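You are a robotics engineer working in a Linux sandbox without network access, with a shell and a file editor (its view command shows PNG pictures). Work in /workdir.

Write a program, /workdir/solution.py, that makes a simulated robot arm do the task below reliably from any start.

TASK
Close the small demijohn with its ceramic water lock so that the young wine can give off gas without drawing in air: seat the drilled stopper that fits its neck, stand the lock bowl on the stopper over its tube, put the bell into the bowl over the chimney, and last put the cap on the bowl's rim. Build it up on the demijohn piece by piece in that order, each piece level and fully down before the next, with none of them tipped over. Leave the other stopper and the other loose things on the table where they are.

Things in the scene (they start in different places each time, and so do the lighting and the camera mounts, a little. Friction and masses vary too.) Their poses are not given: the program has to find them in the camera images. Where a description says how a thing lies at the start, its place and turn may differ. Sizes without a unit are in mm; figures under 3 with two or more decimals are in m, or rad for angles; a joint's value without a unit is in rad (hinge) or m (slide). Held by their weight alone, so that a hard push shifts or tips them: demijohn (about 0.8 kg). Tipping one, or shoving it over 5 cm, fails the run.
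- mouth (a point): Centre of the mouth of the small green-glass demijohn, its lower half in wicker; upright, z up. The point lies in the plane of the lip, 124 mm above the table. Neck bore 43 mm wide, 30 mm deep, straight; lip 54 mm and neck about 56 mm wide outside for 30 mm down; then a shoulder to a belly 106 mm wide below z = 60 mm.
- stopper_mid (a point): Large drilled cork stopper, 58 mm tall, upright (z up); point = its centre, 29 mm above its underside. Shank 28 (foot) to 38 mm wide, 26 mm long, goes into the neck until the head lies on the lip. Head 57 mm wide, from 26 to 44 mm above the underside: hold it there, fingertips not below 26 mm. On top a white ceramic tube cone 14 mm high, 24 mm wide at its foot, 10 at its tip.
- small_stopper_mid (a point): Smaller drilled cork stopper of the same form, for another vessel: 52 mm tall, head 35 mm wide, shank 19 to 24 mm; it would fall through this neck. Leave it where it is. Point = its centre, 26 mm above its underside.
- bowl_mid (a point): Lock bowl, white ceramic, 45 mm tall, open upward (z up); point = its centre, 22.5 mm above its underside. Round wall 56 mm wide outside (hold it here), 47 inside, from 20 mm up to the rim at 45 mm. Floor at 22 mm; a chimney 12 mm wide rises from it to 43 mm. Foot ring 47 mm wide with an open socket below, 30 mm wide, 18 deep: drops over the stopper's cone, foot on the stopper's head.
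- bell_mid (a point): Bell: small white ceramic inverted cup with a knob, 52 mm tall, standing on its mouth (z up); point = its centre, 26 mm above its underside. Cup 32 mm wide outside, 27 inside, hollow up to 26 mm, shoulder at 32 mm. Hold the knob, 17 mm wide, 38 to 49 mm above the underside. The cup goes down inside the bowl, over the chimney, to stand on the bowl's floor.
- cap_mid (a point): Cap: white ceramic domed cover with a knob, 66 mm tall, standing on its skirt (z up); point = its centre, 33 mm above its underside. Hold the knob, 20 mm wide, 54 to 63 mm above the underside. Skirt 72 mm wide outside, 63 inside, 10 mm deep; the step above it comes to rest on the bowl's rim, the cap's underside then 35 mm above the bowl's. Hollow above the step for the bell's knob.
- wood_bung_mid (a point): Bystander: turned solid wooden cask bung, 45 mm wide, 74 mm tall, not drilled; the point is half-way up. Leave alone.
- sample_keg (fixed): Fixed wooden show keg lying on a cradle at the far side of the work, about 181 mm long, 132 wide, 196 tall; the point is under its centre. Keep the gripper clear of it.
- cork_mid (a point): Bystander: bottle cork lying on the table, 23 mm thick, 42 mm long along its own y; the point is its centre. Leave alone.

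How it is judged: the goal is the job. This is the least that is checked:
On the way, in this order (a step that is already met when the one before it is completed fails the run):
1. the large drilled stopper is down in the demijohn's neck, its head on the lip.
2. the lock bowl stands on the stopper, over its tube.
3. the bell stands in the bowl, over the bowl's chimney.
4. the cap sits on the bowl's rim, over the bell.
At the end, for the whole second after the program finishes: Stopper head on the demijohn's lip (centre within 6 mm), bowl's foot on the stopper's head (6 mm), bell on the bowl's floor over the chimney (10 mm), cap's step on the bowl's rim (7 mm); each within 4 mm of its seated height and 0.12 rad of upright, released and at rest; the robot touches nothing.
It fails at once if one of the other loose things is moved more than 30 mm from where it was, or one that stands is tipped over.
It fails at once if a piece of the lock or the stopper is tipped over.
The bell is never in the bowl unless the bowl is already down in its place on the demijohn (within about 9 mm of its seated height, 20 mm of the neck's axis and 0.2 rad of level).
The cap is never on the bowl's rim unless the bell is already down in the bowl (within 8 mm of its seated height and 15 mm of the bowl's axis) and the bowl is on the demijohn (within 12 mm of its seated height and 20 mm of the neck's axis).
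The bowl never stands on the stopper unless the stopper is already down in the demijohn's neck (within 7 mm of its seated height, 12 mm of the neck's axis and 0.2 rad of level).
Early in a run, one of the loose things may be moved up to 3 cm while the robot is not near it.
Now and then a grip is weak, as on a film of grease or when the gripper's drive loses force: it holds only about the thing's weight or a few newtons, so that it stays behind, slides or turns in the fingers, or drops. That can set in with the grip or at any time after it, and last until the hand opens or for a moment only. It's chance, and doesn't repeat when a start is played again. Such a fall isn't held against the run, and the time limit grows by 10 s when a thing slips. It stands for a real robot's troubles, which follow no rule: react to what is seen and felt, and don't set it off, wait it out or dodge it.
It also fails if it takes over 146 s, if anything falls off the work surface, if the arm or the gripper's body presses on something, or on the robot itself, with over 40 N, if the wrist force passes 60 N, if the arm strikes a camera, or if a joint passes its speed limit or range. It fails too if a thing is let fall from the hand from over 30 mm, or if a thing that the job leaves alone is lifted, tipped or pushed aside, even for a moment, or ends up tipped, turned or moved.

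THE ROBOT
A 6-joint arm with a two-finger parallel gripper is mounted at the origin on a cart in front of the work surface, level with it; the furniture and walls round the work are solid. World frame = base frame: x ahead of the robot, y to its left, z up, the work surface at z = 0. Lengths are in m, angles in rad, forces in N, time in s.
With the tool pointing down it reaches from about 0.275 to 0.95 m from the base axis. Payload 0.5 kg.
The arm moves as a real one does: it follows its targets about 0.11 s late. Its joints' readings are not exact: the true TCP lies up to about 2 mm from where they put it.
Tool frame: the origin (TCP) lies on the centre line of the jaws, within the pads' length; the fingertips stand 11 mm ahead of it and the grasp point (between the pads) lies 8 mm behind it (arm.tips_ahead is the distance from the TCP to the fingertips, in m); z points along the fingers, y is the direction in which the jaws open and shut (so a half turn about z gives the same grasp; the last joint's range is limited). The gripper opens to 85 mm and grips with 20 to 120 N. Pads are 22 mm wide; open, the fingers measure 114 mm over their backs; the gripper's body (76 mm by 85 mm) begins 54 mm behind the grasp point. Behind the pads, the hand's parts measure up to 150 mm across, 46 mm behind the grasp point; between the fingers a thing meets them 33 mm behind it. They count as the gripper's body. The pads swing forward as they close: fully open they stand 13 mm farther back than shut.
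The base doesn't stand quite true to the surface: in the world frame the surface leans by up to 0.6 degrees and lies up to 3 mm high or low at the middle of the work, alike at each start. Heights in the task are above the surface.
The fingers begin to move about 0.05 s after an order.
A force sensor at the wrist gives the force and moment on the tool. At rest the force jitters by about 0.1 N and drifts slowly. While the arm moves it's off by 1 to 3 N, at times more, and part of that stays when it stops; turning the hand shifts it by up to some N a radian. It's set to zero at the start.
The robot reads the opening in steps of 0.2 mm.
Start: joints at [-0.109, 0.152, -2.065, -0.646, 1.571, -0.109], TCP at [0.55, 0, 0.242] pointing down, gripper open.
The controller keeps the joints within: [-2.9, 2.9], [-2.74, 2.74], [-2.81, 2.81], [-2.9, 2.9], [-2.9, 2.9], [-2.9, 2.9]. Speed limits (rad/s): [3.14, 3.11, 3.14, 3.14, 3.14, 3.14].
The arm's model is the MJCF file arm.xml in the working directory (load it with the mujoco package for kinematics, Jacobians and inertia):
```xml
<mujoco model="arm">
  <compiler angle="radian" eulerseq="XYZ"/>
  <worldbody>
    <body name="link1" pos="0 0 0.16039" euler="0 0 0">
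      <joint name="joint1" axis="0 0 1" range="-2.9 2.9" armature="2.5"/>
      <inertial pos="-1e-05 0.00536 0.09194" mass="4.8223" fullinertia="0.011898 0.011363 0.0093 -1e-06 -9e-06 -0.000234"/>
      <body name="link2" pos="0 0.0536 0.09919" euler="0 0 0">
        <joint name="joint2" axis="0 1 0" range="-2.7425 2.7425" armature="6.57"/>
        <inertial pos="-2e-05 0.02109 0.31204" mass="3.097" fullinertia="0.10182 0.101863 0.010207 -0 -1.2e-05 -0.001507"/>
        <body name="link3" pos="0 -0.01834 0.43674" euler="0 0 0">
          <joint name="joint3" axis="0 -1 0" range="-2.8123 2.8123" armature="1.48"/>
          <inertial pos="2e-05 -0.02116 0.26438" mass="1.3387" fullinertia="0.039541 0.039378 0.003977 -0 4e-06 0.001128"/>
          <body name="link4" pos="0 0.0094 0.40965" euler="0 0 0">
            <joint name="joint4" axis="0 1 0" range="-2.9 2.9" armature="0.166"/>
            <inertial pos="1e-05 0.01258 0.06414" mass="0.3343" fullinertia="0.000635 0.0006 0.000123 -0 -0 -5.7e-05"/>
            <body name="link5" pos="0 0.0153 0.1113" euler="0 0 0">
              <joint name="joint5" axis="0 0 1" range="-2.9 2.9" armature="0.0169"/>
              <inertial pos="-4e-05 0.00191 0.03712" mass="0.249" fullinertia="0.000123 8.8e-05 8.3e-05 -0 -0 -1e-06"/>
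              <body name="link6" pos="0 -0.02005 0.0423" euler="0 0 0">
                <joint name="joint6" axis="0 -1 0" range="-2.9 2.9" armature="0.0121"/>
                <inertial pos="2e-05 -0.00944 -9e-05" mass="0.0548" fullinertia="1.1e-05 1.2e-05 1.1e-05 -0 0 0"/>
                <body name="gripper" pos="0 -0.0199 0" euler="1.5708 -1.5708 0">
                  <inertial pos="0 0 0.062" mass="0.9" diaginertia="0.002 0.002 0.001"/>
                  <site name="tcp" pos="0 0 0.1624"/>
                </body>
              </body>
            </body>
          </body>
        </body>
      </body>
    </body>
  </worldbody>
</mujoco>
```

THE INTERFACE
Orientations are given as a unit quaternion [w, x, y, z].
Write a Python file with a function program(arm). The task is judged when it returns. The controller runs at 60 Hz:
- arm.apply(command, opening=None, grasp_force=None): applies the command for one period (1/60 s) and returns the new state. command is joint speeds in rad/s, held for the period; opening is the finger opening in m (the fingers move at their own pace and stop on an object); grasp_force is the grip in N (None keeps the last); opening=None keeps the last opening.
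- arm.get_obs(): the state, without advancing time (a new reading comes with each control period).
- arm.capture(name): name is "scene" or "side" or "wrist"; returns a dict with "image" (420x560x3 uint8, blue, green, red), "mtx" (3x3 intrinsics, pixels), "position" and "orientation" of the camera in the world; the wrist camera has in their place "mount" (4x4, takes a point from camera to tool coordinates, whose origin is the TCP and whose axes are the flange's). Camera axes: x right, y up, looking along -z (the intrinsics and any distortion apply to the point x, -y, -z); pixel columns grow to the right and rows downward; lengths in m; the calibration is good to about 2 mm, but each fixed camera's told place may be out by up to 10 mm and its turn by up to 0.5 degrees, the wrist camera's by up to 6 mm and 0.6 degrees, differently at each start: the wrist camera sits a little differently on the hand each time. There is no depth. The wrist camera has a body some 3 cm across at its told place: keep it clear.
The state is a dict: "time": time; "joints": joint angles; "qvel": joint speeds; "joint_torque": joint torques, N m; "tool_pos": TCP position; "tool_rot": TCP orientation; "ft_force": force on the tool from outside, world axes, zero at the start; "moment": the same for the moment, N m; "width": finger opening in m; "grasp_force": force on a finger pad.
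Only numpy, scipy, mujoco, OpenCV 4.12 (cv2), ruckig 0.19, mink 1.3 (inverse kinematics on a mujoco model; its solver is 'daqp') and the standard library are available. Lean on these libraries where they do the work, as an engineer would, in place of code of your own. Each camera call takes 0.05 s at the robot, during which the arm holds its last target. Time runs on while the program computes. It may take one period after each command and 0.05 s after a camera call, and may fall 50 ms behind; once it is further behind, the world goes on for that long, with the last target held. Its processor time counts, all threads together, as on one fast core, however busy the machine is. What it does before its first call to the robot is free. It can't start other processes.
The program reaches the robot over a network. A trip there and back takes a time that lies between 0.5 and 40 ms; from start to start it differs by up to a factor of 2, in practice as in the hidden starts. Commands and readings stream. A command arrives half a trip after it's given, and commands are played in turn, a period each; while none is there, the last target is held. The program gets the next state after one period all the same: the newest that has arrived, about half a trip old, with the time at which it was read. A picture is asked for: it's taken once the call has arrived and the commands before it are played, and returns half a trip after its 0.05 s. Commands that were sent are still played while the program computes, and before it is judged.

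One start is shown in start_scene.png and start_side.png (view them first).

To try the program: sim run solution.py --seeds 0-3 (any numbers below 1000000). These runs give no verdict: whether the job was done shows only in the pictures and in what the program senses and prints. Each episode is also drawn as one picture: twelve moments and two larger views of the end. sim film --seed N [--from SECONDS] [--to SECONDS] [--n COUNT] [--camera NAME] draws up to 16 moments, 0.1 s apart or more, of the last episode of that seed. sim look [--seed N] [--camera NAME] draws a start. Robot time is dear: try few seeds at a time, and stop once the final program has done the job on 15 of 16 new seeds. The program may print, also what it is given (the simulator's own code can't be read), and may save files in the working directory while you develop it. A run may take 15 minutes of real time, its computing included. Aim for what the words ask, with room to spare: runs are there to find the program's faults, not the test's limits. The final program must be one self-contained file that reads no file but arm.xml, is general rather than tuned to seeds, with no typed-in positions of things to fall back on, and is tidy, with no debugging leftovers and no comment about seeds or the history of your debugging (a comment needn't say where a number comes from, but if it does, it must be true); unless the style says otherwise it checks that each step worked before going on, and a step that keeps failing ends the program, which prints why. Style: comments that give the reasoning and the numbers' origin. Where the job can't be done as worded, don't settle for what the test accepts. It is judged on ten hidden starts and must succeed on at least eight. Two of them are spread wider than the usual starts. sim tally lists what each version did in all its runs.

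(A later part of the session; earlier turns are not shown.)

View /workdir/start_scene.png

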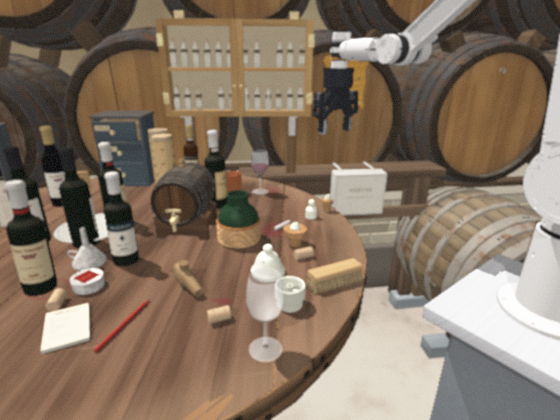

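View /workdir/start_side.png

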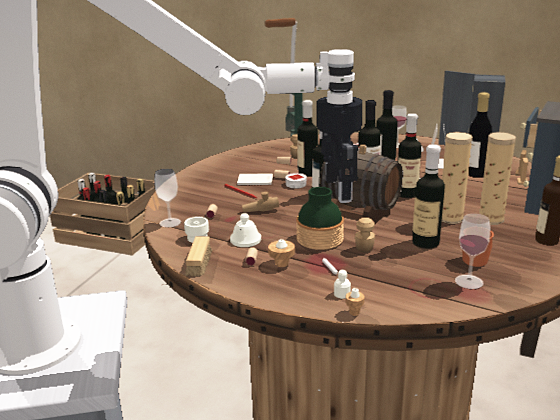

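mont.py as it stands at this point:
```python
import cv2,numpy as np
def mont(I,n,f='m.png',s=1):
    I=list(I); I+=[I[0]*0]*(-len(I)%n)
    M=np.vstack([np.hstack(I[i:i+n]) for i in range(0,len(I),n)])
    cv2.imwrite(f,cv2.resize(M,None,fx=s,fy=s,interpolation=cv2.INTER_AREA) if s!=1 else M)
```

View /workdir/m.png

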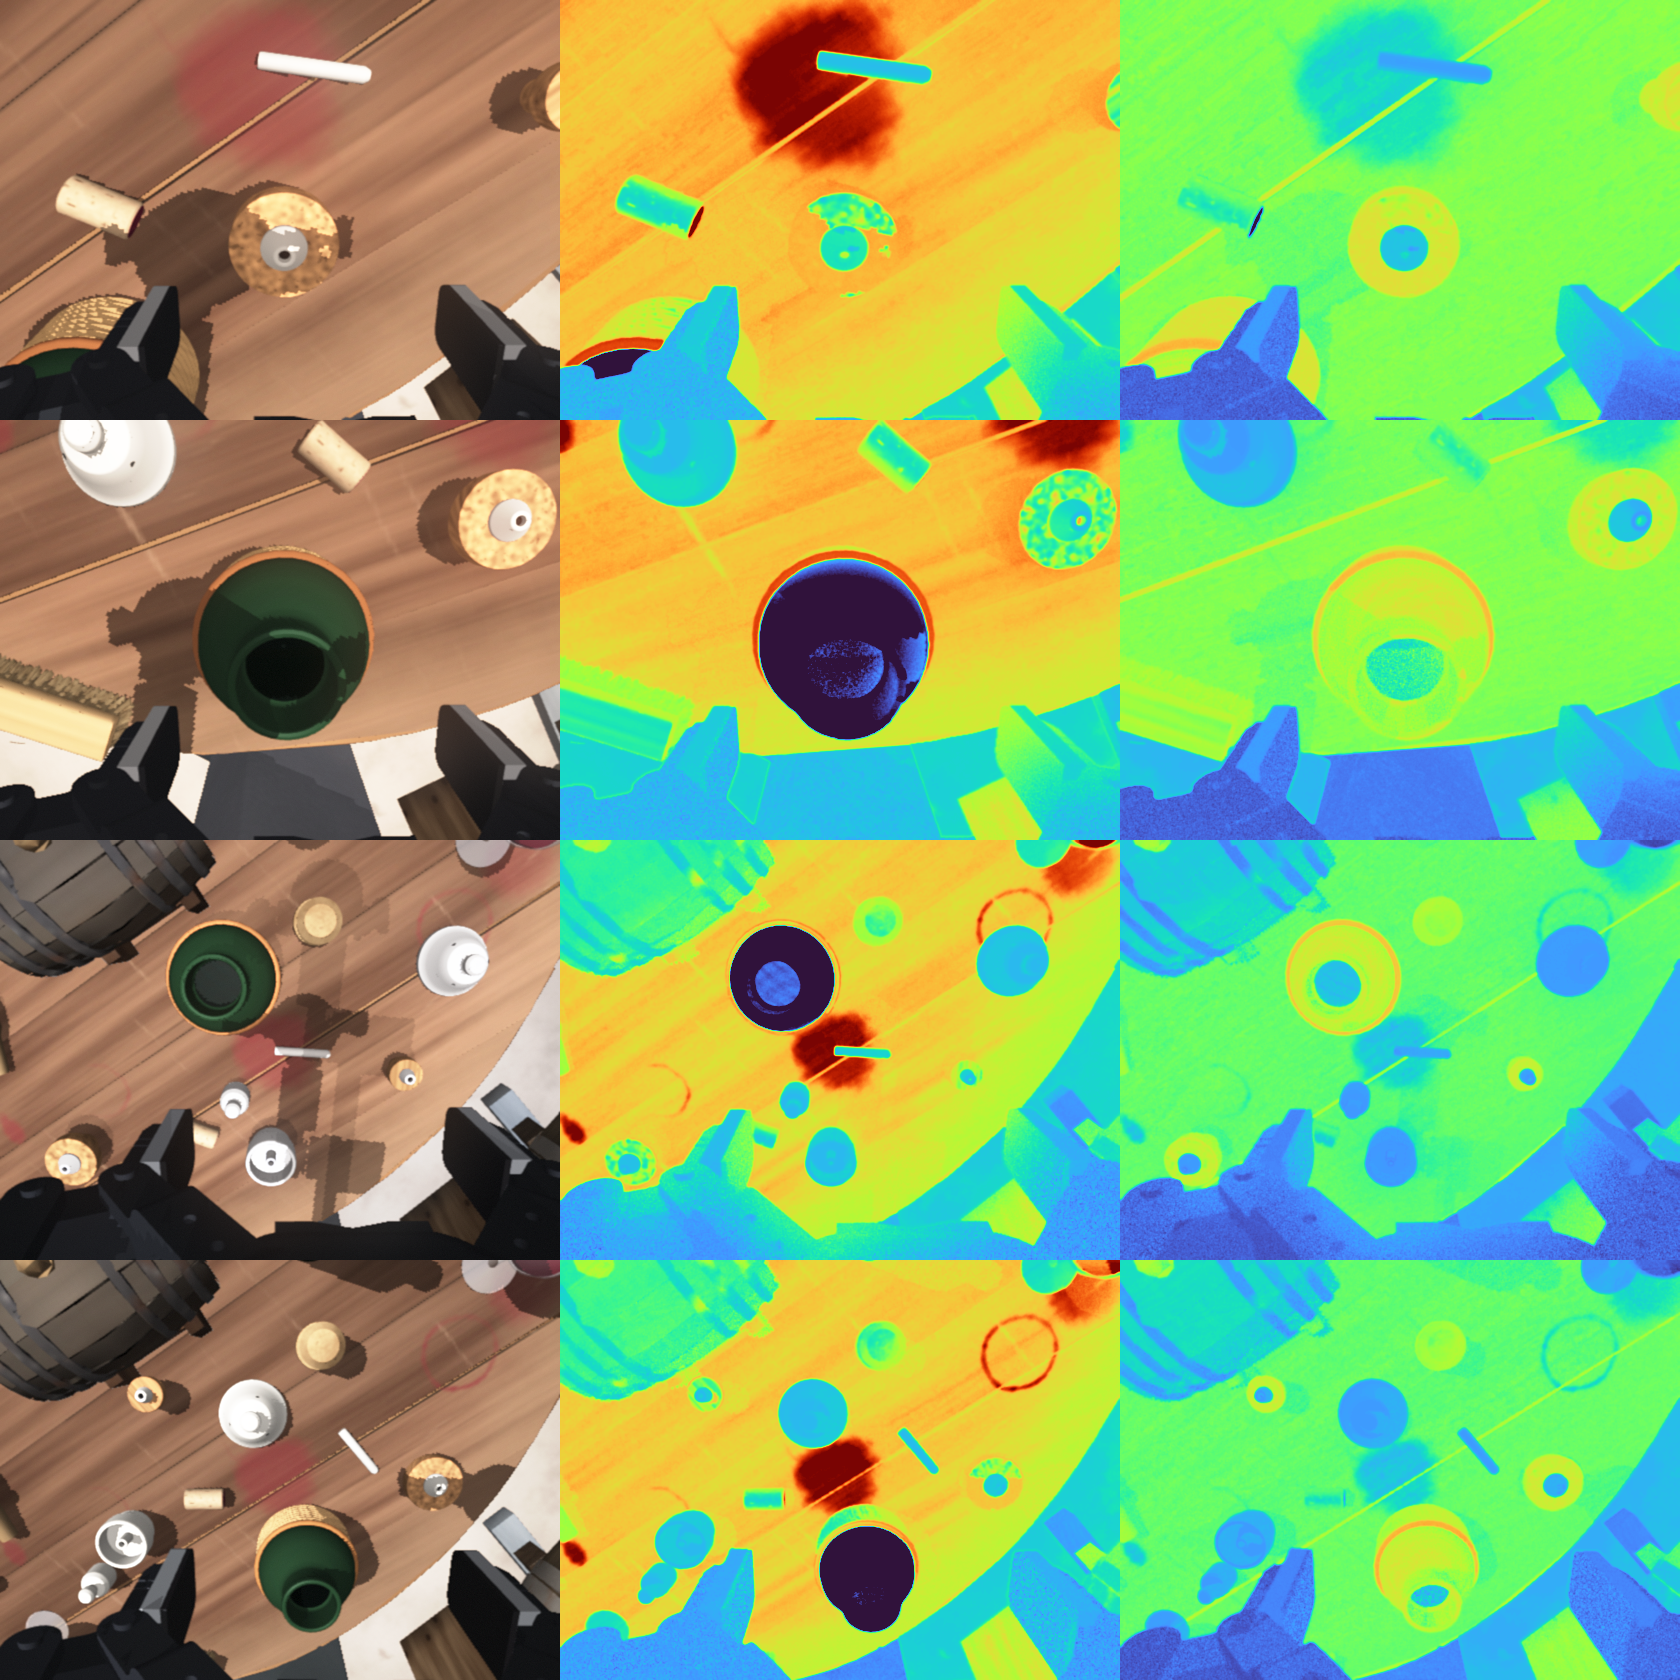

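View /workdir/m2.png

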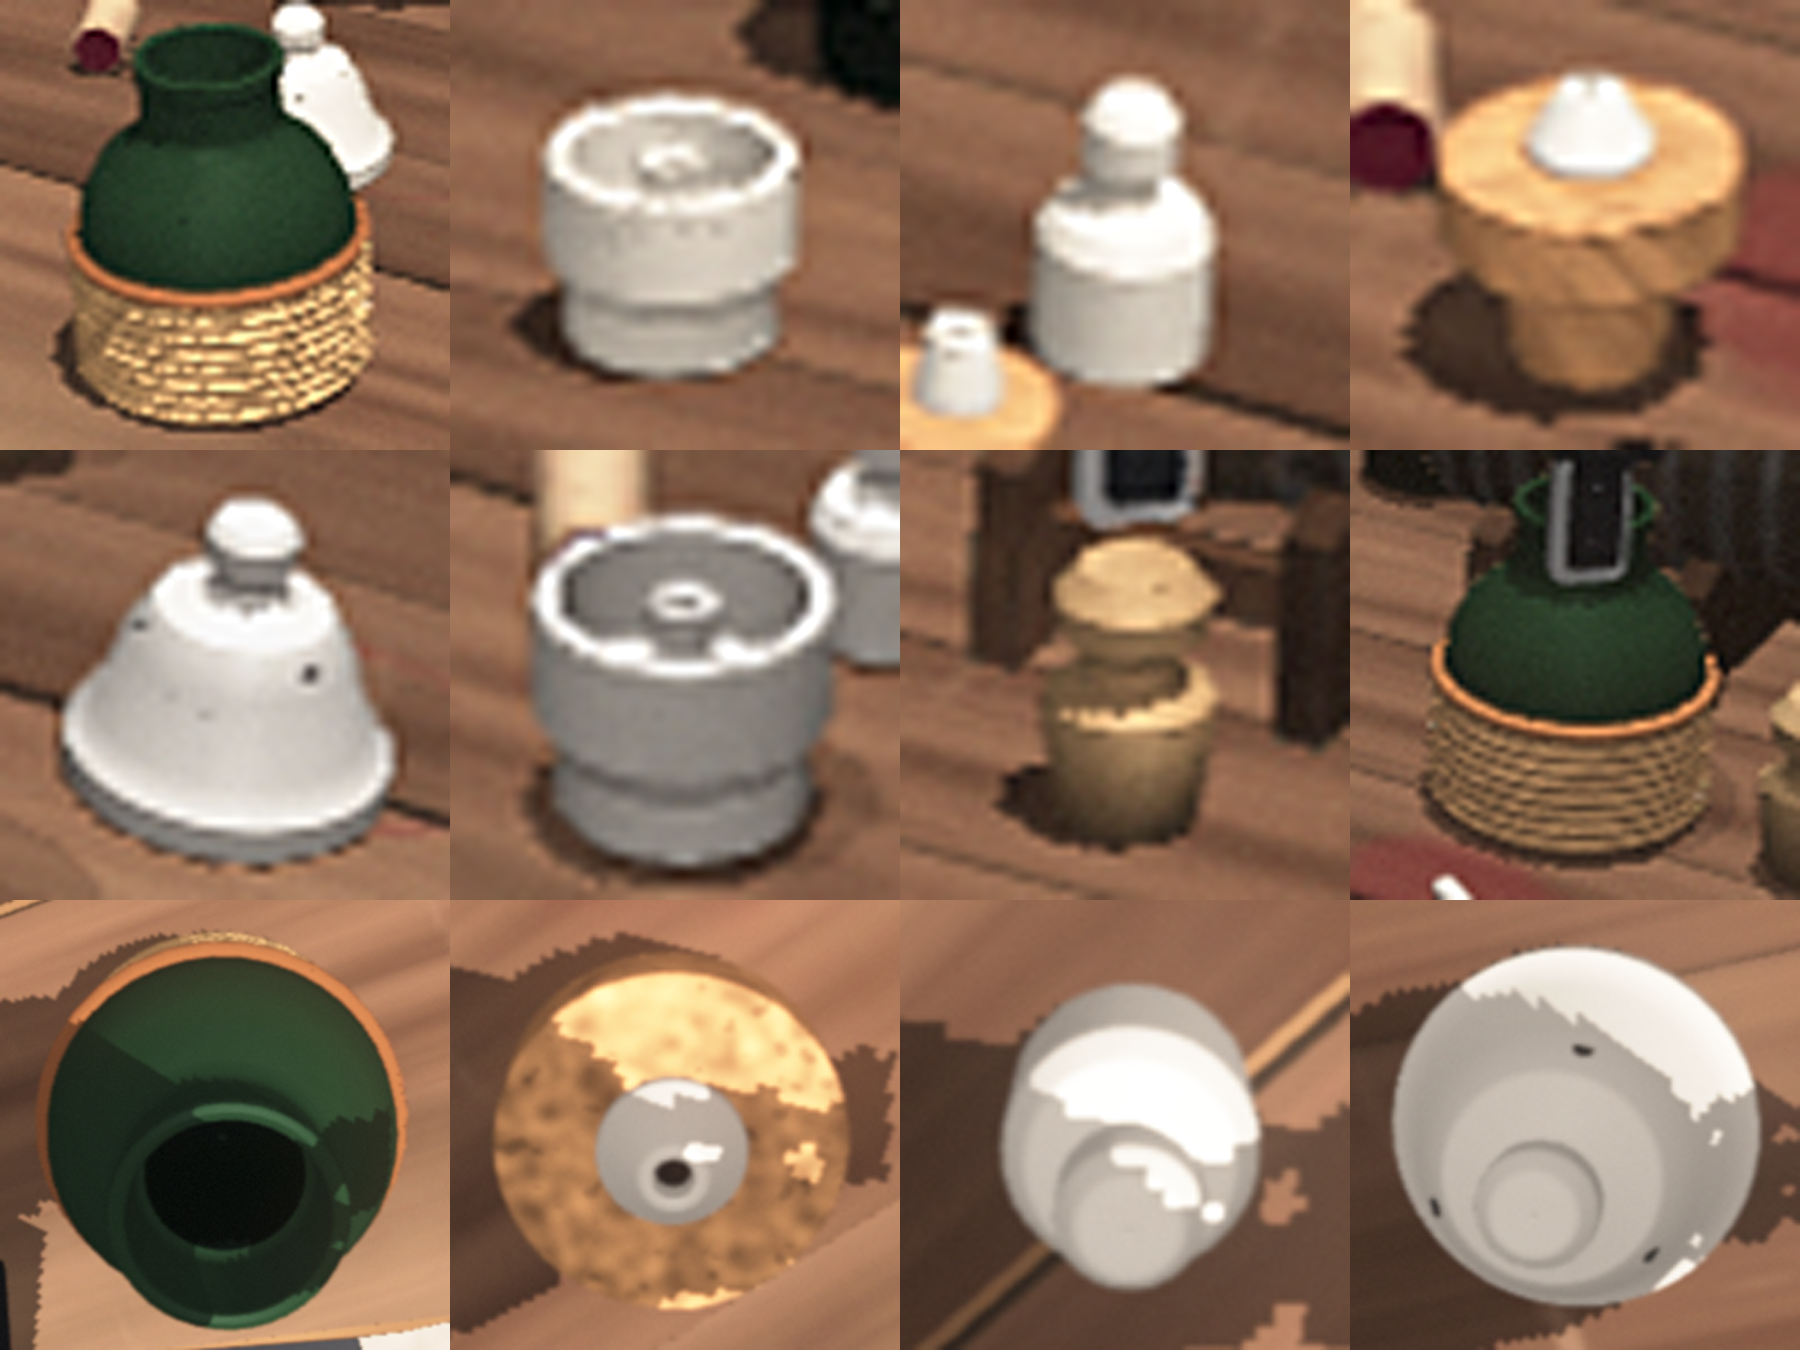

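```bash
cd /workdir; cat > p0_head.py <<'E'
"""Build the ceramic water lock on the demijohn: stopper, bowl, bell, cap.

Every piece is a solid of revolution, so its outline in a picture follows from
a few rings. The wrist camera surveys the table, and the outlines seen there
calibrate its mount and the table's plane. Each piece is then measured from
close by, gripped, measured again in the hand, lowered until the wrist feels it
land, released and inspected. Piece and seat are viewed from the same place
relative to the hand, so what is left of the camera's error cancels.

Units are m, rad, N and s, except where a table says mm.
"""
from dataclasses import dataclass

import cv2
import mink
import mujoco
import numpy as np
from ruckig import InputParameter, Ruckig, Synchronization, Trajectory
from scipy import ndimage
from scipy.optimize import least_squares
from scipy.spatial import Delaunay, cKDTree
from scipy.spatial.transform import Rotation

cv2.setNumThreads(1)  # The time of all threads is charged, so more gain nothing.

MM = 1e-3
DT = 1 / 60
UP = np.array([0.0, 0.0, 1.0])

E
cat > p1_vision.py <<'E'
# ---------------------------------------------------------------- the things

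# Outlines as (material, rings), a ring being (radius, height above the
# underside) in mm. Main sizes are the task's; roundings and the sizes it does
# not give were read from camera pictures.
SHAPES = {
    "demijohn": [("green", [(51, 66), (49.5, 72), (27.5, 121), (27, 124)])],
    "stopper": [("cork", [(14, 0), (28.5, 26), (28.5, 43.5)]),
                ("white", [(12, 44), (5, 58)])],
    "bowl": [("white", [(23.5, 0), (28, 20), (28, 44.5)])],
    "bell": [("white", [(16, 0), (16, 27), (8.5, 49), (6, 52)])],
    "cap": [("white", [(36, 0), (36, 10), (19, 46), (10, 63), (7, 66)])],
    "small stopper": [("cork", [(9.5, 0), (17.5, 22), (17.5, 38)]),
                      ("white", [(7.5, 38), (5, 52)])],
    "bung": [("cork", [(17, 0), (22.5, 42), (20, 66), (14, 74)])],
}


def frame(position, rotvec=(0, 0, 0)):
    """4x4 pose. A thing's frame has its origin at the centre of its underside."""
    pose = np.eye(4)
    pose[:3, :3] = cv2.Rodrigues(np.array(rotvec, float))[0]
    pose[:3, 3] = position
    return pose


def transform(pose, points):
    return points @ pose[:3, :3].T + pose[:3, 3]


def tilt_of(pose):
    return np.arccos(np.clip(pose[2, 2], -1, 1))


def ring_points(rings, count):
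    angle = np.linspace(0, 2 * np.pi, count, endpoint=False)
    return MM * np.vstack([np.c_[r * np.cos(angle), r * np.sin(angle), np.full(count, z)]
                           for r, z in rings])


CLOUDS = {name: [(material, ring_points(rings, 96)) for material, rings in parts]
          for name, parts in SHAPES.items()}
NORMALS = ring_points([(1 / MM, 0)], 48)[:, :2]

# -------------------------------------------------------------------- vision


def sample(image, pixels):
    pixels = pixels.astype(np.float32)
    return cv2.remap(image, pixels[..., 0], pixels[..., 1], cv2.INTER_LINEAR,
                     borderMode=cv2.BORDER_REPLICATE)


def ramp(value, zero, one):
    return np.clip((value - zero) / (one - zero), 0, 1).astype(np.float32)


def chroma(image):
    """log(red/green) and log(green/blue): ratios that a shadow hardly changes."""
    log = np.log(cv2.GaussianBlur(image, (0, 0), 0.7) + 8)  # +8 tames the noise in the dark.
    return log[..., 2] - log[..., 1], log[..., 1] - log[..., 0]


def tips_ahead(width):
    """Fingertips' lead over the TCP: 11 mm shut, 13 mm less fully open.

    In between the pads move on an arc; a 57 mm link gives those two ends.
    """
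    return 0.011 - 0.057 * (0.995 - np.sqrt(1 - (width / 0.114 - 0.103) ** 2))


class Camera:
    """The wrist camera, with x right, y down and z ahead."""

    def __init__(self, shot):
        self.matrix = shot["mtx"]
        self.told_mount = shot["mount"] @ np.diag([1, -1, -1, 1])
        self.correct(np.zeros(8))

    def correct(self, error):
        self.mount = self.told_mount @ frame(error[:3], error[3:6])
        self.from_tool = np.linalg.inv(self.mount)
        self.focal = self.matrix[0, 0] * (1 + error[6])
        self.k1 = error[7]

    def project(self, in_tool):
        points = transform(self.from_tool, in_tool)
        xy = points[:, :2] / np.maximum(points[:, 2:], 0.01)
        xy = xy * (1 + self.k1 * np.minimum((xy ** 2).sum(1, keepdims=True), 1))
        return self.focal * xy + self.matrix[:2, 2]


class View:
    """One wrist picture, the tool pose it was taken at, and its material maps (0 to 1)."""

    def __init__(self, camera, image, tool, width):
        self.camera, self.tool, self.to_tool = camera, tool, np.linalg.inv(tool)
        self.image = image.astype(np.float32)
        self.clear = self.mask_fingers(width)
        rg, gb = chroma(self.image)
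        # The table is the commonest reddish thing in view and serves as the
        # reference for the light's tint. The offsets from it and the ramps'
        # ends are read from pictures under several lightings.
        wood = (rg > 0.2) & (rg < 0.55) & (gb > 0.08) & (gb < rg + 0.03)
        wood_rg, wood_gb = (np.median(c[wood]) if wood.any() else 0.3 for c in (rg, gb))
        rg, gb = rg - wood_rg, gb - wood_gb
        yellow = gb - 0.35 * rg  # Equal for cork in shadow and cork whose red is overexposed.
        bright = ramp(self.image[..., 1], 45, 80)
        self.maps = {
            "white": ramp(np.hypot(rg + 0.31, 1.5 * (gb + 0.23)), 0.38, 0.12) * bright,
            "cork": ramp(yellow, 0.03, 0.13) * ramp(rg, -0.5, -0.35),
            "green": ramp(rg, -0.3, -0.6) * ramp(gb, -0.2, -0.08),
        }
        self.table = (rg > -0.13) & (yellow < 0.07) & (self.image[..., 2] > 45)

    def mask_fingers(self, width):
        """True where the fingers, each taken as a pad and a linkage, hide nothing."""
        mask = np.ones(self.image.shape[:2], np.uint8)
        y, z = width / 2, tips_ahead(width)
        pad = [(0.012, y - 0.001, z + 0.001), (0.012, y + 0.009, z + 0.001),
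               (0.012, y - 0.001, z - 0.04), (0.012, y + 0.016, z - 0.04)]
        linkage = [(0.016, y + 0.002, z - 0.036), (0.016, y + 0.03, z - 0.036),
                   (0.021, y - 0.004, z - 0.06), (0.021, 0.08, z - 0.06)]
        for side in (-1, 1):
            for part in (pad, linkage):
                corners = np.vstack([np.array(part) * [face, side, 1] for face in (-1, 1)])
                hull = cv2.convexHull(self.camera.project(corners).astype(np.int32))
                cv2.fillConvexPoly(mask, hull, 0)
        mask[[0, -1]] = mask[:, [0, -1]] = 0
        return cv2.erode(mask, np.ones((7, 7), np.uint8)).astype(bool)

    def project(self, points):
        return self.camera.project(transform(self.to_tool, points))

    def lookup(self, mask, pixels):
        column, row = np.clip(np.round(pixels), 0, np.array(mask.shape[::-1]) - 1).astype(int).T
        return mask[row, column]

    def cast(self, pixel, height):
        """Where a pixel's ray meets a level plane, and the size of a pixel there."""
        camera = self.camera
        pose = self.tool @ camera.mount
        ray = pose[:3, :3] @ np.r_[(pixel - camera.matrix[:2, 2]) / camera.focal, 1]
        depth = (height - pose[2, 3]) / ray[2]
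        return pose[:3, 3] + depth * ray, depth / camera.focal


@dataclass
class Outline:
    """Edge pixels found in a view, paired with points of a thing's model."""
    view: View
    points: np.ndarray
    normals: np.ndarray
    pixels: np.ndarray
    expected: float  # How many edge pixels a perfect match would have given.

    def errors(self, pose):
        seen = self.view.project(transform(pose, self.points))
        return ((seen - self.pixels) * self.normals).sum(1)

    def score(self, pose):
        """Share of the outline that lies where this pose puts it, to a pixel or 0.7 mm."""
        distance = np.linalg.norm((self.view.tool @ self.view.camera.mount - pose)[:3, 3])
        tolerance = max(1.0, 0.7 * MM * self.view.camera.focal / distance)
        return (np.abs(self.errors(pose)) < tolerance).sum() / self.expected


def trace(view, name, pose, reach):
    """Seek a thing's edges within `reach` pixels of where `pose` puts them."""
    steps = np.arange(-reach - 1.5, reach + 1.6, 0.5)
    across = np.linspace(-2.5, 2.5, 11)
    found, visible = [], 0
    for material, cloud in CLOUDS[name]:
        # The model point that projects farthest in a direction lies on the
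        # outline, and that direction is the outline's normal there.
        pixels = view.project(transform(pose, cloud))
        index = np.argmax(pixels @ NORMALS.T, axis=0)
        start = pixels[index]
        likeness = sample(view.maps[material], start[:, None] + steps[:, None] * NORMALS[:, None])
        drop = ndimage.uniform_filter1d(likeness[:, :-6] - likeness[:, 6:], 3)
        best = np.argmax(drop * (1 - 0.3 * np.abs(steps[3:-3]) / reach), axis=1)
        edge = start + steps[3:-3][best, None] * NORMALS
        # Colour ratios favour the brighter side of a blurred edge, so the exact
        # place comes from the linear mix of the colours on either side.
        colour = sample(view.image, edge[:, None] + across[:, None] * NORMALS[:, None])
        colour -= colour[:, -1:].copy()
        mix = (colour * colour[:, :1]).sum(2) / ((colour[:, :1] ** 2).sum(2) + 1)
        edge += (np.trapezoid(np.clip(mix, 0, 1), across) + across[0])[:, None] * NORMALS
        clear = view.lookup(view.clear, start)
        good = clear & view.lookup(view.clear, edge) & (drop[np.arange(len(best)), best] > 0.3)
        visible += max(clear.sum(), 0.6 * len(NORMALS))  # A sliver must not score well.
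        found.append((cloud[index][good], NORMALS[good], edge[good]))
    return Outline(view, *map(np.vstack, zip(*found)), visible)


def fit(views, name, guess, freedom, reaches=(10, 4), pivot=0.0):
    """Fit a thing's pose to its outlines; returns (pose, score, outlines).

    Each row of `freedom` is a way the thing may differ from `guess`: a shift and
    a turn, in world axes, one standard deviation long. It turns about the point
    `pivot` above its underside.
    """
    centre = transform(guess, pivot * UP)
    centred = frame(-centre) @ guess

    def pose_at(x):
        change = x @ freedom
        return frame(centre + change[:3], change[3:]) @ centred

    def errors(x):
        pose = pose_at(x)
        return np.concatenate([outline.errors(pose) for outline in outlines] + [x])

    x = np.zeros(len(freedom))
    for reach in reaches:
        outlines = [trace(view, name, pose_at(x), reach) for view in views]
        x = least_squares(errors, x, loss="cauchy", f_scale=reach / 5, max_nfev=8, ftol=1e-3).x
    pose = pose_at(x)
    return pose, np.mean([outline.score(pose) for outline in outlines]), outlines


SLIDING = 0.02 * np.eye(6)[:2]  # A thing standing on a known level can only shift.

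# The round patch that gives each thing away: material, radius and height in mm.
PATCHES = {"demijohn": ("green", 51, 68), "stopper": ("white", 12, 46),
           "bowl": ("white", 28, 38), "bell": ("white", 16, 20), "cap": ("white", 36, 8),
           "small stopper": ("white", 7.5, 42), "bung": ("cork", 22, 45)}


def round_patches(view, material):
    """Centres and radii of the largest discs that fit in a material's regions."""
    mask = ((view.maps[material] > 0.5) & view.clear).astype(np.uint8)
    borders, _ = cv2.findContours(mask, cv2.RETR_EXTERNAL, cv2.CHAIN_APPROX_SIMPLE)
    cv2.drawContours(mask, borders, -1, 1, cv2.FILLED)  # Bores and deep shadows leave holes.
    radius = cv2.distanceTransform(mask, cv2.DIST_L2, 5)
    peaks = (radius >= cv2.dilate(radius, np.ones((15, 15), np.uint8))) & (radius > 4)
    centres = cv2.connectedComponentsWithStats(peaks.astype(np.uint8))[3][1:]
    return list(zip(centres, view.lookup(radius, centres)))


@dataclass
class Sighting:
    name: str
    position: np.ndarray
    score: float
    outline: Outline


def detect(view, names, table_height):
    """Everything in a view that looks like one of these things standing within reach."""
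    patches = {material: round_patches(view, material)
               for material in {PATCHES[name][0] for name in names}}
    sightings = []
    for name in names:
        material, radius, height = PATCHES[name]
        for pixel, size in patches[material]:
            point, scale = view.cast(pixel, height * MM)
            if abs(size * scale / MM - radius) > 1.5 + 0.13 * radius:
                continue
            if not 0.275 < np.hypot(*point[:2]) < 0.86:
                continue
            guess = frame([*point[:2], table_height(point)])
            pose, score, (outline,) = fit([view], name, guess, SLIDING)
            if score > 0.45:
                sightings.append(Sighting(name, pose[:3, 3], score, outline))
    return sightings

E
cat > t1.py <<'E'
exec(open('p0_head.py').read()+open('p1_vision.py').read())
import pickle,glob,time;from mont import *
np.set_printoptions(precision=4,suppress=True,linewidth=160)
def tool(o): return frame(o['tool_pos'],Rotation.from_quat(o['tool_rot'],scalar_first=True).as_rotvec())
D=[pickle.load(open(f,'rb')) for f in sorted(glob.glob('data/s_*.pkl'))]
def draw(v,S=()):
    im=v.image.astype('u1').copy(); im[~v.clear]=im[~v.clear]//2+np.array([80,0,0],'u1')
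    for s in S:
        for p in s.outline.pixels: cv2.circle(im,tuple(np.round(p).astype(int).tolist()),1,(255,0,255),-1)
        cv2.putText(im,f'{s.name}{s.score:.2f}',tuple(s.outline.pixels.max(0).astype(int).tolist()),0,.5,(0,255,255))
    return im
if __name__=='__main__':
  O=[]
  for d in D:
    cam=Camera(d[1][0][1]); V=[View(cam,c['image'],tool(o),o['width']) for t,c,o in d[1][:7]]
    t=time.process_time();S=[detect(v,SHAPES,lambda p:0) for v in V];print(time.process_time()-t)
    for n in SHAPES: print(n,[(i,*(s.position[:2]*1e3).round().tolist(),round(float(s.score),2)) for i,ss in enumerate(S) for s in ss if s.name==n])
    for i in (1,5): O+=[draw(V[i],S[i]),(np.dstack([V[i].maps[k] for k in('white','green','cork')])*200+V[i].table[...,None]*50).astype('u1')]
  mont(O,4,s=.85)
E
python t1.py
```

View /workdir/m.png

```text
0.576393084
demijohn [(5, 368.0, 222.0, 0.6), (6, 370.0, 222.0, 0.67)]
stopper [(1, 492.0, 145.0, 0.89), (2, 493.0, 142.0, 0.87), (5, 494.0, 144.0, 0.81), (6, 494.0, 149.0, 0.77)]
bowl [(1, 559.0, 422.0, 0.82), (1, 424.0, 367.0, 0.47), (2, 558.0, 420.0, 1.0), (2, 425.0, 368.0, 0.53), (3, 559.0, 418.0, 0.96)]
bell [(0, 657.0, 98.0, 0.75), (1, 823.0, 42.0, 0.56), (1, 657.0, 97.0, 0.88), (2, 657.0, 94.0, 0.9), (5, 254.0, 465.0, 0.52)]
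cap [(1, 555.0, 437.0, 0.46), (3, 414.0, 367.0, 0.9), (4, 415.0, 368.0, 0.75), (4, 241.0, 480.0, 0.5), (5, 414.0, 371.0, 1.0)]
small stopper [(0, 603.0, 31.0, 0.76), (1, 603.0, 28.0, 0.83), (6, 604.0, 30.0, 0.66)]
bung [(0, 639.0, 273.0, 0.49), (1, 639.0, 267.0, 1.0), (2, 639.0, 265.0, 0.67), (2, 639.0, 265.0, 0.69)]
0.5116105930000001
demijohn []
stopper [(2, 400.0, 361.0, 0.59), (3, 401.0, 361.0, 0.67), (4, 400.0, 362.0, 0.55), (5, 400.0, 360.0, 0.56)]
bowl [(1, 461.0, 150.0, 0.85), (2, 461.0, 151.0, 0.9), (5, 459.0, 151.0, 0.6), (6, 458.0, 147.0, 0.5)]
bell [(0, 510.0, 203.0, 0.89), (1, 511.0, 205.0, 0.88), (2, 511.0, 207.0, 0.79), (4, 90.0, 297.0, 0.45), (5, 509.0, 207.0, 0.52), (6, 508.0, 203.0, 0.88), (6, 205.0, -209.0, 0.51)]
cap [(0, 717.0, 25.0, 1.0), (1, 717.0, 28.0, 0.58)]
small stopper [(0, 595.0, 40.0, 0.72), (1, 595.0, 41.0, 0.78), (5, 593.0, 42.0, 0.71), (6, 592.0, 40.0, 0.64)]
bung [(0, 715.0, 174.0, 0.5), (1, 715.0, 177.0, 0.79)]
0.5776614850000001
demijohn [(1, 495.0, 121.0, 0.56), (5, 495.0, 119.0, 0.62), (6, 492.0, 118.0, 0.56)]
stopper [(0, 615.0, 22.0, 0.75), (1, 615.0, 19.0, 0.88)]
bowl [(2, 461.0, 313.0, 0.96), (3, 462.0, 310.0, 0.94), (4, 463.0, 311.0, 0.73), (5, 461.0, 312.0, 0.65)]
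bell [(1, 823.0, 33.0, 0.52), (2, 393.0, 338.0, 0.94), (3, 393.0, 336.0, 0.94), (4, 394.0, 335.0, 0.81), (5, 394.0, 336.0, 0.88)]
cap [(0, 628.0, 218.0, 0.67), (1, 628.0, 217.0, 1.0), (2, 629.0, 215.0, 0.83), (2, 629.0, 215.0, 0.83)]
small stopper [(1, 622.0, 324.0, 0.7), (2, 622.0, 323.0, 0.75)]
bung [(0, 712.0, 174.0, 0.65), (1, 712.0, 173.0, 0.92), (2, 714.0, 172.0, 0.59)]
0.5326551189999997
demijohn [(1, 617.0, 280.0, 0.65), (2, 616.0, 282.0, 0.65)]
stopper [(0, 601.0, 49.0, 0.79), (1, 580.0, 47.0, 0.81), (5, 584.0, 45.0, 0.67), (6, 583.0, 50.0, 0.81)]
bowl [(1, 461.0, 360.0, 0.5), (2, 460.0, 372.0, 0.48), (3, 335.0, 342.0, 1.0), (4, 447.0, 371.0, 0.46), (4, 337.0, 343.0, 0.9), (5, 336.0, 345.0, 0.92)]
bell [(0, 681.0, 181.0, 0.98), (1, 681.0, 180.0, 0.98), (2, 681.0, 179.0, 0.96)]
cap [(1, 450.0, 366.0, 0.71), (2, 451.0, 363.0, 1.0), (3, 453.0, 361.0, 0.75), (4, 454.0, 362.0, 0.62), (4, 264.0, 434.0, 0.56), (5, 453.0, 364.0, 1.0), (5, 453.0, 364.0, 1.0)]
small stopper [(1, 425.0, 114.0, 0.77), (2, 426.0, 111.0, 0.86), (5, 428.0, 113.0, 0.7), (6, 427.0, 116.0, 0.73)]
bung [(0, 794.0, 127.0, 0.69)]
```

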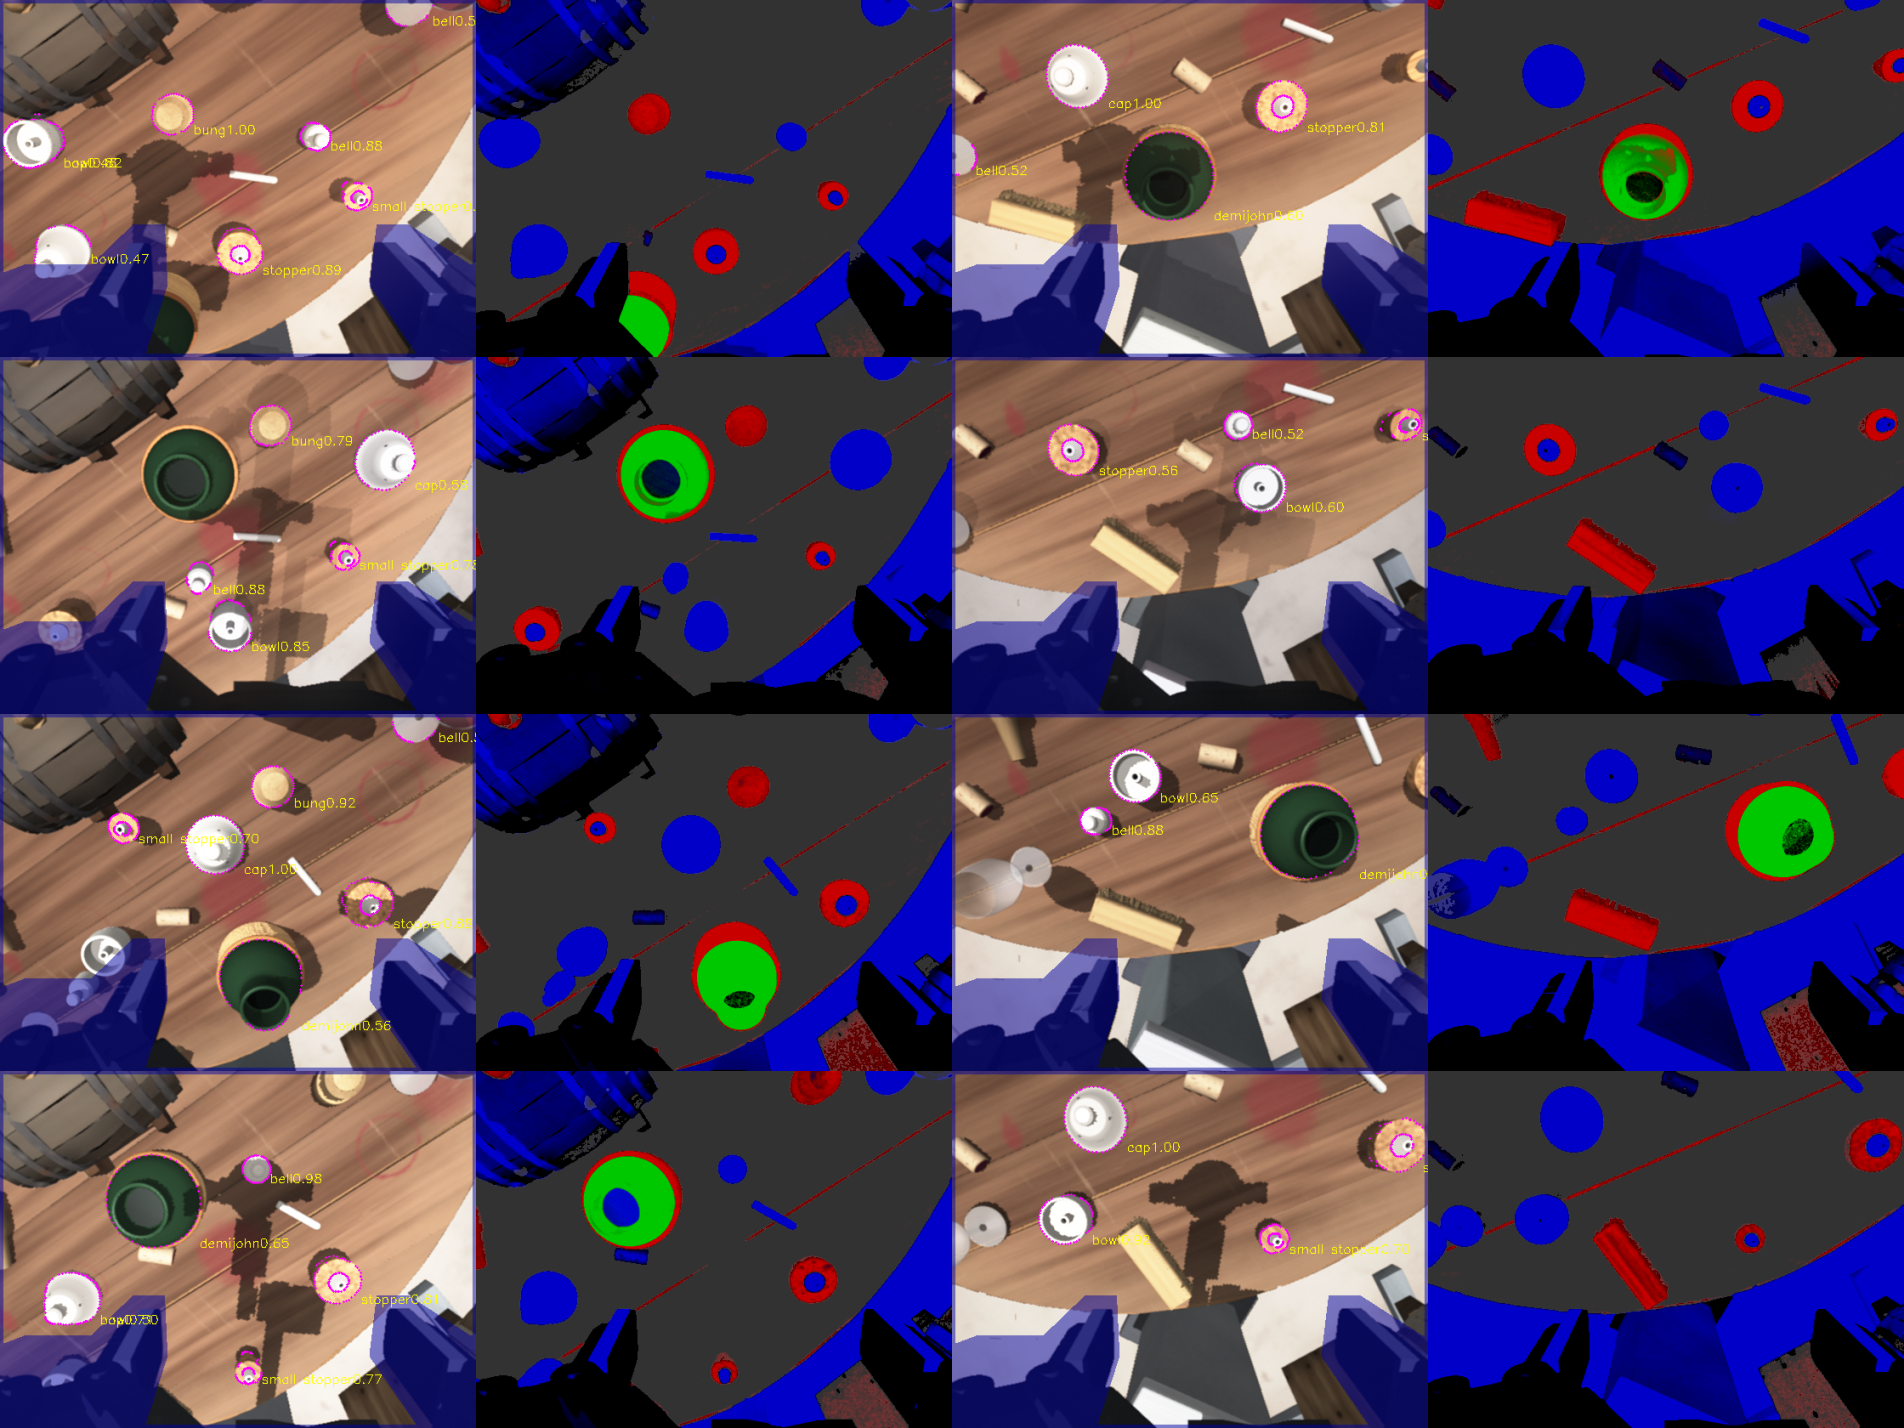

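```bash
cd /workdir; cat > t2.py <<'E'
exec(open('t1.py').read().split("if __name__")[0])
SHAPES['demijohn']=[("green",[(50.5,62),(49,72),(45,81),(38,89),(28.5,121),(27,124)])]
SHAPES['cap']=[("white", [(36, 0), (36, 9), (19, 46), (10, 63), (7, 66)])]
def rebuild():
    for name,parts in SHAPES.items(): CLOUDS[name]=[(m,ring_points(r,96)) for m,r in parts]
rebuild()
P=[dict(demijohn=(369,222),stopper=(493,145),bowl=(558,420),bell=(657,97),cap=(414,368),s=(603,30),bung=(639,267)),
dict(demijohn=(661,247),stopper=(400,361),bowl=(460,150),bell=(510,205),cap=(717,26),s=(594,41),bung=(715,176)),
dict(demijohn=(494,119),stopper=(615,20),bowl=(462,311),bell=(393,336),cap=(628,217),s=(622,324),bung=(712,173)),
dict(demijohn=(617,281),stopper=(582,47),bowl=(336,343),bell=(681,180),cap=(452,363),s=(426,113),bung=(794,127))]
names=list(SHAPES)
cams=[Camera(d[1][0][1]) for d in D]
Vs=[[View(cam,c['image'],tool(o),o['width']) for t,c,o in d[1]] for d,cam in zip(D,cams)]
p,s=max(round_patches(Vs[1][1],'green'),key=lambda a:a[1]);P[1]['demijohn']=Vs[1][1].cast(p,.068)[0][:2]*1e3
X=np.array([np.r_[np.zeros(11),np.ravel(list(p.values()))*MM] for p in P])
def pose(x,j):
    xy=x[11+2*j:13+2*j]; return frame([*xy,x[8]+x[9:11]@(xy-[.52,.23])],[x[10],-x[9],0])
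R0=np.array([r for n in names for m,rr in SHAPES[n] for r in rr],float); Rr=R0.copy()
off=np.cumsum([0]+[sum(len(r) for m,r in SHAPES[n]) for n in names])
sig=np.r_[[.004]*3,[.007]*3,.005,.02,.002,.007,.007]
for it in range(3):
    obs=[]
    for k,V in enumerate(Vs):
        cams[k].correct(X[k,:8])
        for vi,v in enumerate(V):
            for j,n in enumerate(names):
                g=pose(X[k],j)
                if not v.lookup(v.clear,v.project(g[None,:3,3]+.04*UP))[0]: continue
                p,sc,(o,)=fit([v],n,g,.01*np.eye(6)[:3])
                if sc>.55 and np.linalg.norm((p-g)[:2,3])<.012:
                    cl=np.vstack([c for m,c in CLOUDS[n]]); ring=cKDTree(cl).query(o.points)[1]//96+off[j]
                    obs.append((k,j,o,ring,o.points[:,:2]/np.linalg.norm(o.points[:,:2],axis=1)[:,None],vi))
    def res(z):
        x=z[:X.size].reshape(X.shape); r=z[X.size:].reshape(-1,2)
        for k in range(4): cams[k].correct(x[k,:8])
        PP=[[pose(xx,j) for j in range(7)] for xx in x];out=[]
        for k,j,o,ring,u,vi in obs:
            o.points=np.c_[u*r[ring,:1],r[ring,1]]*MM; out.append(o.errors(PP[k][j]))
        return np.concatenate(out+[(x[:,:11]/sig).ravel()*.5,((r-R0)/[2,2]).ravel()])
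    s=least_squares(res,np.r_[X.ravel(),Rr.ravel()],loss='soft_l1',f_scale=.5,x_scale='jac',max_nfev=12)
    X=s.x[:X.size].reshape(X.shape);Rr=s.x[X.size:].reshape(-1,2); print(len(obs),np.median(abs(s.fun)));print(X[:,:11]*1e3)
    i=0
    for n in names:
        for m,rr in SHAPES[n]:
            rr[:]=[tuple(a) for a in Rr[i:i+len(rr)].round(1).tolist()]; i+=len(rr)
    rebuild()
for n in names: print(n,SHAPES[n])
for j,n in enumerate(names):
    E=[]
    for k,jj,o,_,_,vi in obs:
        if jj==j:
            g=pose(X[k],j);p,sc,_=fit([o.view],n,g,SLIDING);E.append([*(p-g)[:2,3]*1e3,sc])
    E=np.array(E);print(n,E[:,:2].std(0),abs(E[:,:2]).max(0),np.sort(E[:,2]).round(2))
E
time OMP_NUM_THREADS=1 python t2.py
```

```text
125 0.41764008697485233
[[  2.067   -1.0249  -0.7408   3.8745   2.9218   0.3746   2.524   -2.4198   0.9163 -15.3266  -2.6533]
 [ -0.3179   0.1236  -1.7367  -0.1451  -1.0223   3.9561  -3.6451   0.9641  -1.7351  -0.06    -1.4365]
 [  0.0804  -0.1069   0.2585   0.0931   0.0366  -1.8921   1.2025   5.5568   0.4084   0.3137  -3.3897]
 [  0.1736  -0.1283   0.886    0.3725   0.3861  -0.9429   2.755    5.0223   0.9027  -5.3006  -0.8516]]
135 0.23066602575564987
[[ 3.9321 -1.3956 -0.8271  4.9071 -0.7615  0.5037  2.5277  0.9532  0.4527 -2.7048 -4.3748]
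 [-0.8244  0.6003 -3.2069  4.9265 -2.5872  1.3722  4.8997 -4.2689 -3.6147 -2.2581 -2.9597]
 [-1.5777 -2.9708 -4.1398  3.2826 -4.2794 -8.0781  2.8054 -4.4267  1.6229 -3.4171 -1.1359]
 [-1.4247 -0.8762 -0.4316  3.6399  1.4649 -2.5812  5.5065 -2.502   0.6561 -3.6534 -4.2692]]
133 0.22216638424153637
[[ 3.9347 -1.3936 -0.8957  4.8813 -0.7726  0.4535  2.4143  1.9745  0.4939 -2.7703 -4.4828]
 [-1.439   2.5074 -4.7305  8.7144 -1.8398  1.0362  2.0465 -2.6101 -1.1927 -0.9224 -2.2104]
 [-1.9299 -3.0724 -2.1282  6.1    -4.452  -8.7375  0.6764 -4.2643 -0.219  -1.9816 -0.2968]
 [-2.1659 -0.3198  0.7463  6.591   2.439  -2.8973  2.5174 -0.7938  0.1258 -2.9699 -4.1278]]
demijohn [('green', [(50.4, 56.0), (48.3, 69.2), (44.4, 80.1), (38.0, 89.0), (27.8, 121.0), (25.9, 125.0)])]
stopper [('cork', [(13.1, 0.6), (25.4, 22.6), (28.1, 44.1)]), ('white', [(11.9, 47.0), (5.4, 58.6)])]
bowl [('white', [(23.0, -0.1), (27.5, 19.4), (27.6, 43.9)])]
bell [('white', [(15.6, -1.1), (15.9, 23.5), (7.9, 49.5), (6.0, 52.0)])]
cap [('white', [(35.4, 3.4), (36.1, 9.1), (18.9, 45.8), (9.1, 64.0), (7.0, 66.0)])]
small stopper [('cork', [(9.0, 0.1), (16.0, 28.9), (17.1, 37.9)]), ('white', [(7.7, 38.2), (5.4, 52.7)])]
bung [('cork', [(16.4, 8.7), (22.0, 36.6), (20.5, 64.1), (14.0, 74.0)])]
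demijohn [0.1278 0.1367] [0.3045 0.28  ] [0.66 0.69 0.76 0.88 0.92 0.94 0.94 0.94 0.97 0.97 0.97 0.98 0.98 0.98 1.   1.   1.   1.   1.   1.  ]
stopper [0.221 0.128] [0.5204 0.3497] [0.66 0.74 0.76 0.82 0.83 0.84 0.85 0.85 0.85 0.86 0.86 0.87 0.9  0.9  0.91 0.91 0.93 0.94 0.94 0.94 0.94 0.97 0.98]
bowl [0.1955 0.1914] [0.5639 0.4963] [0.79 0.9  0.93 0.94 0.94 0.94 0.96 0.98 1.   1.   1.   1.   1.   1.   1.   1.   1.   1.   1.   1.   1.  ]
bell [0.153  0.1271] [0.3307 0.3002] [0.71 0.92 0.94 0.94 0.94 0.94 0.96 0.96 1.   1.   1.   1.   1.   1.   1.   1.   1.   1.   1.  ]
cap [0.1847 0.1666] [0.4741 0.3205] [0.83 0.94 0.98 0.98 0.98 1.   1.   1.   1.   1.   1.   1.   1.   1.   1.   1.   1.   1.   1.   1.   1.   1.  ]
small stopper [0.1411 0.1281] [0.4333 0.3182] [0.73 0.83 0.88 0.89 0.89 0.91 0.91 0.91 0.91 0.92 0.92 0.93 0.93 0.94 0.95 0.95 0.96 0.98 1.  ]
bung [0.1626 0.2058] [0.4351 0.3904] [0.69 0.75 0.81 0.83 0.9  0.9  0.92 0.96 1.  ]

real	0m22.977s
user	0m22.553s
sys	0m0.420s
```

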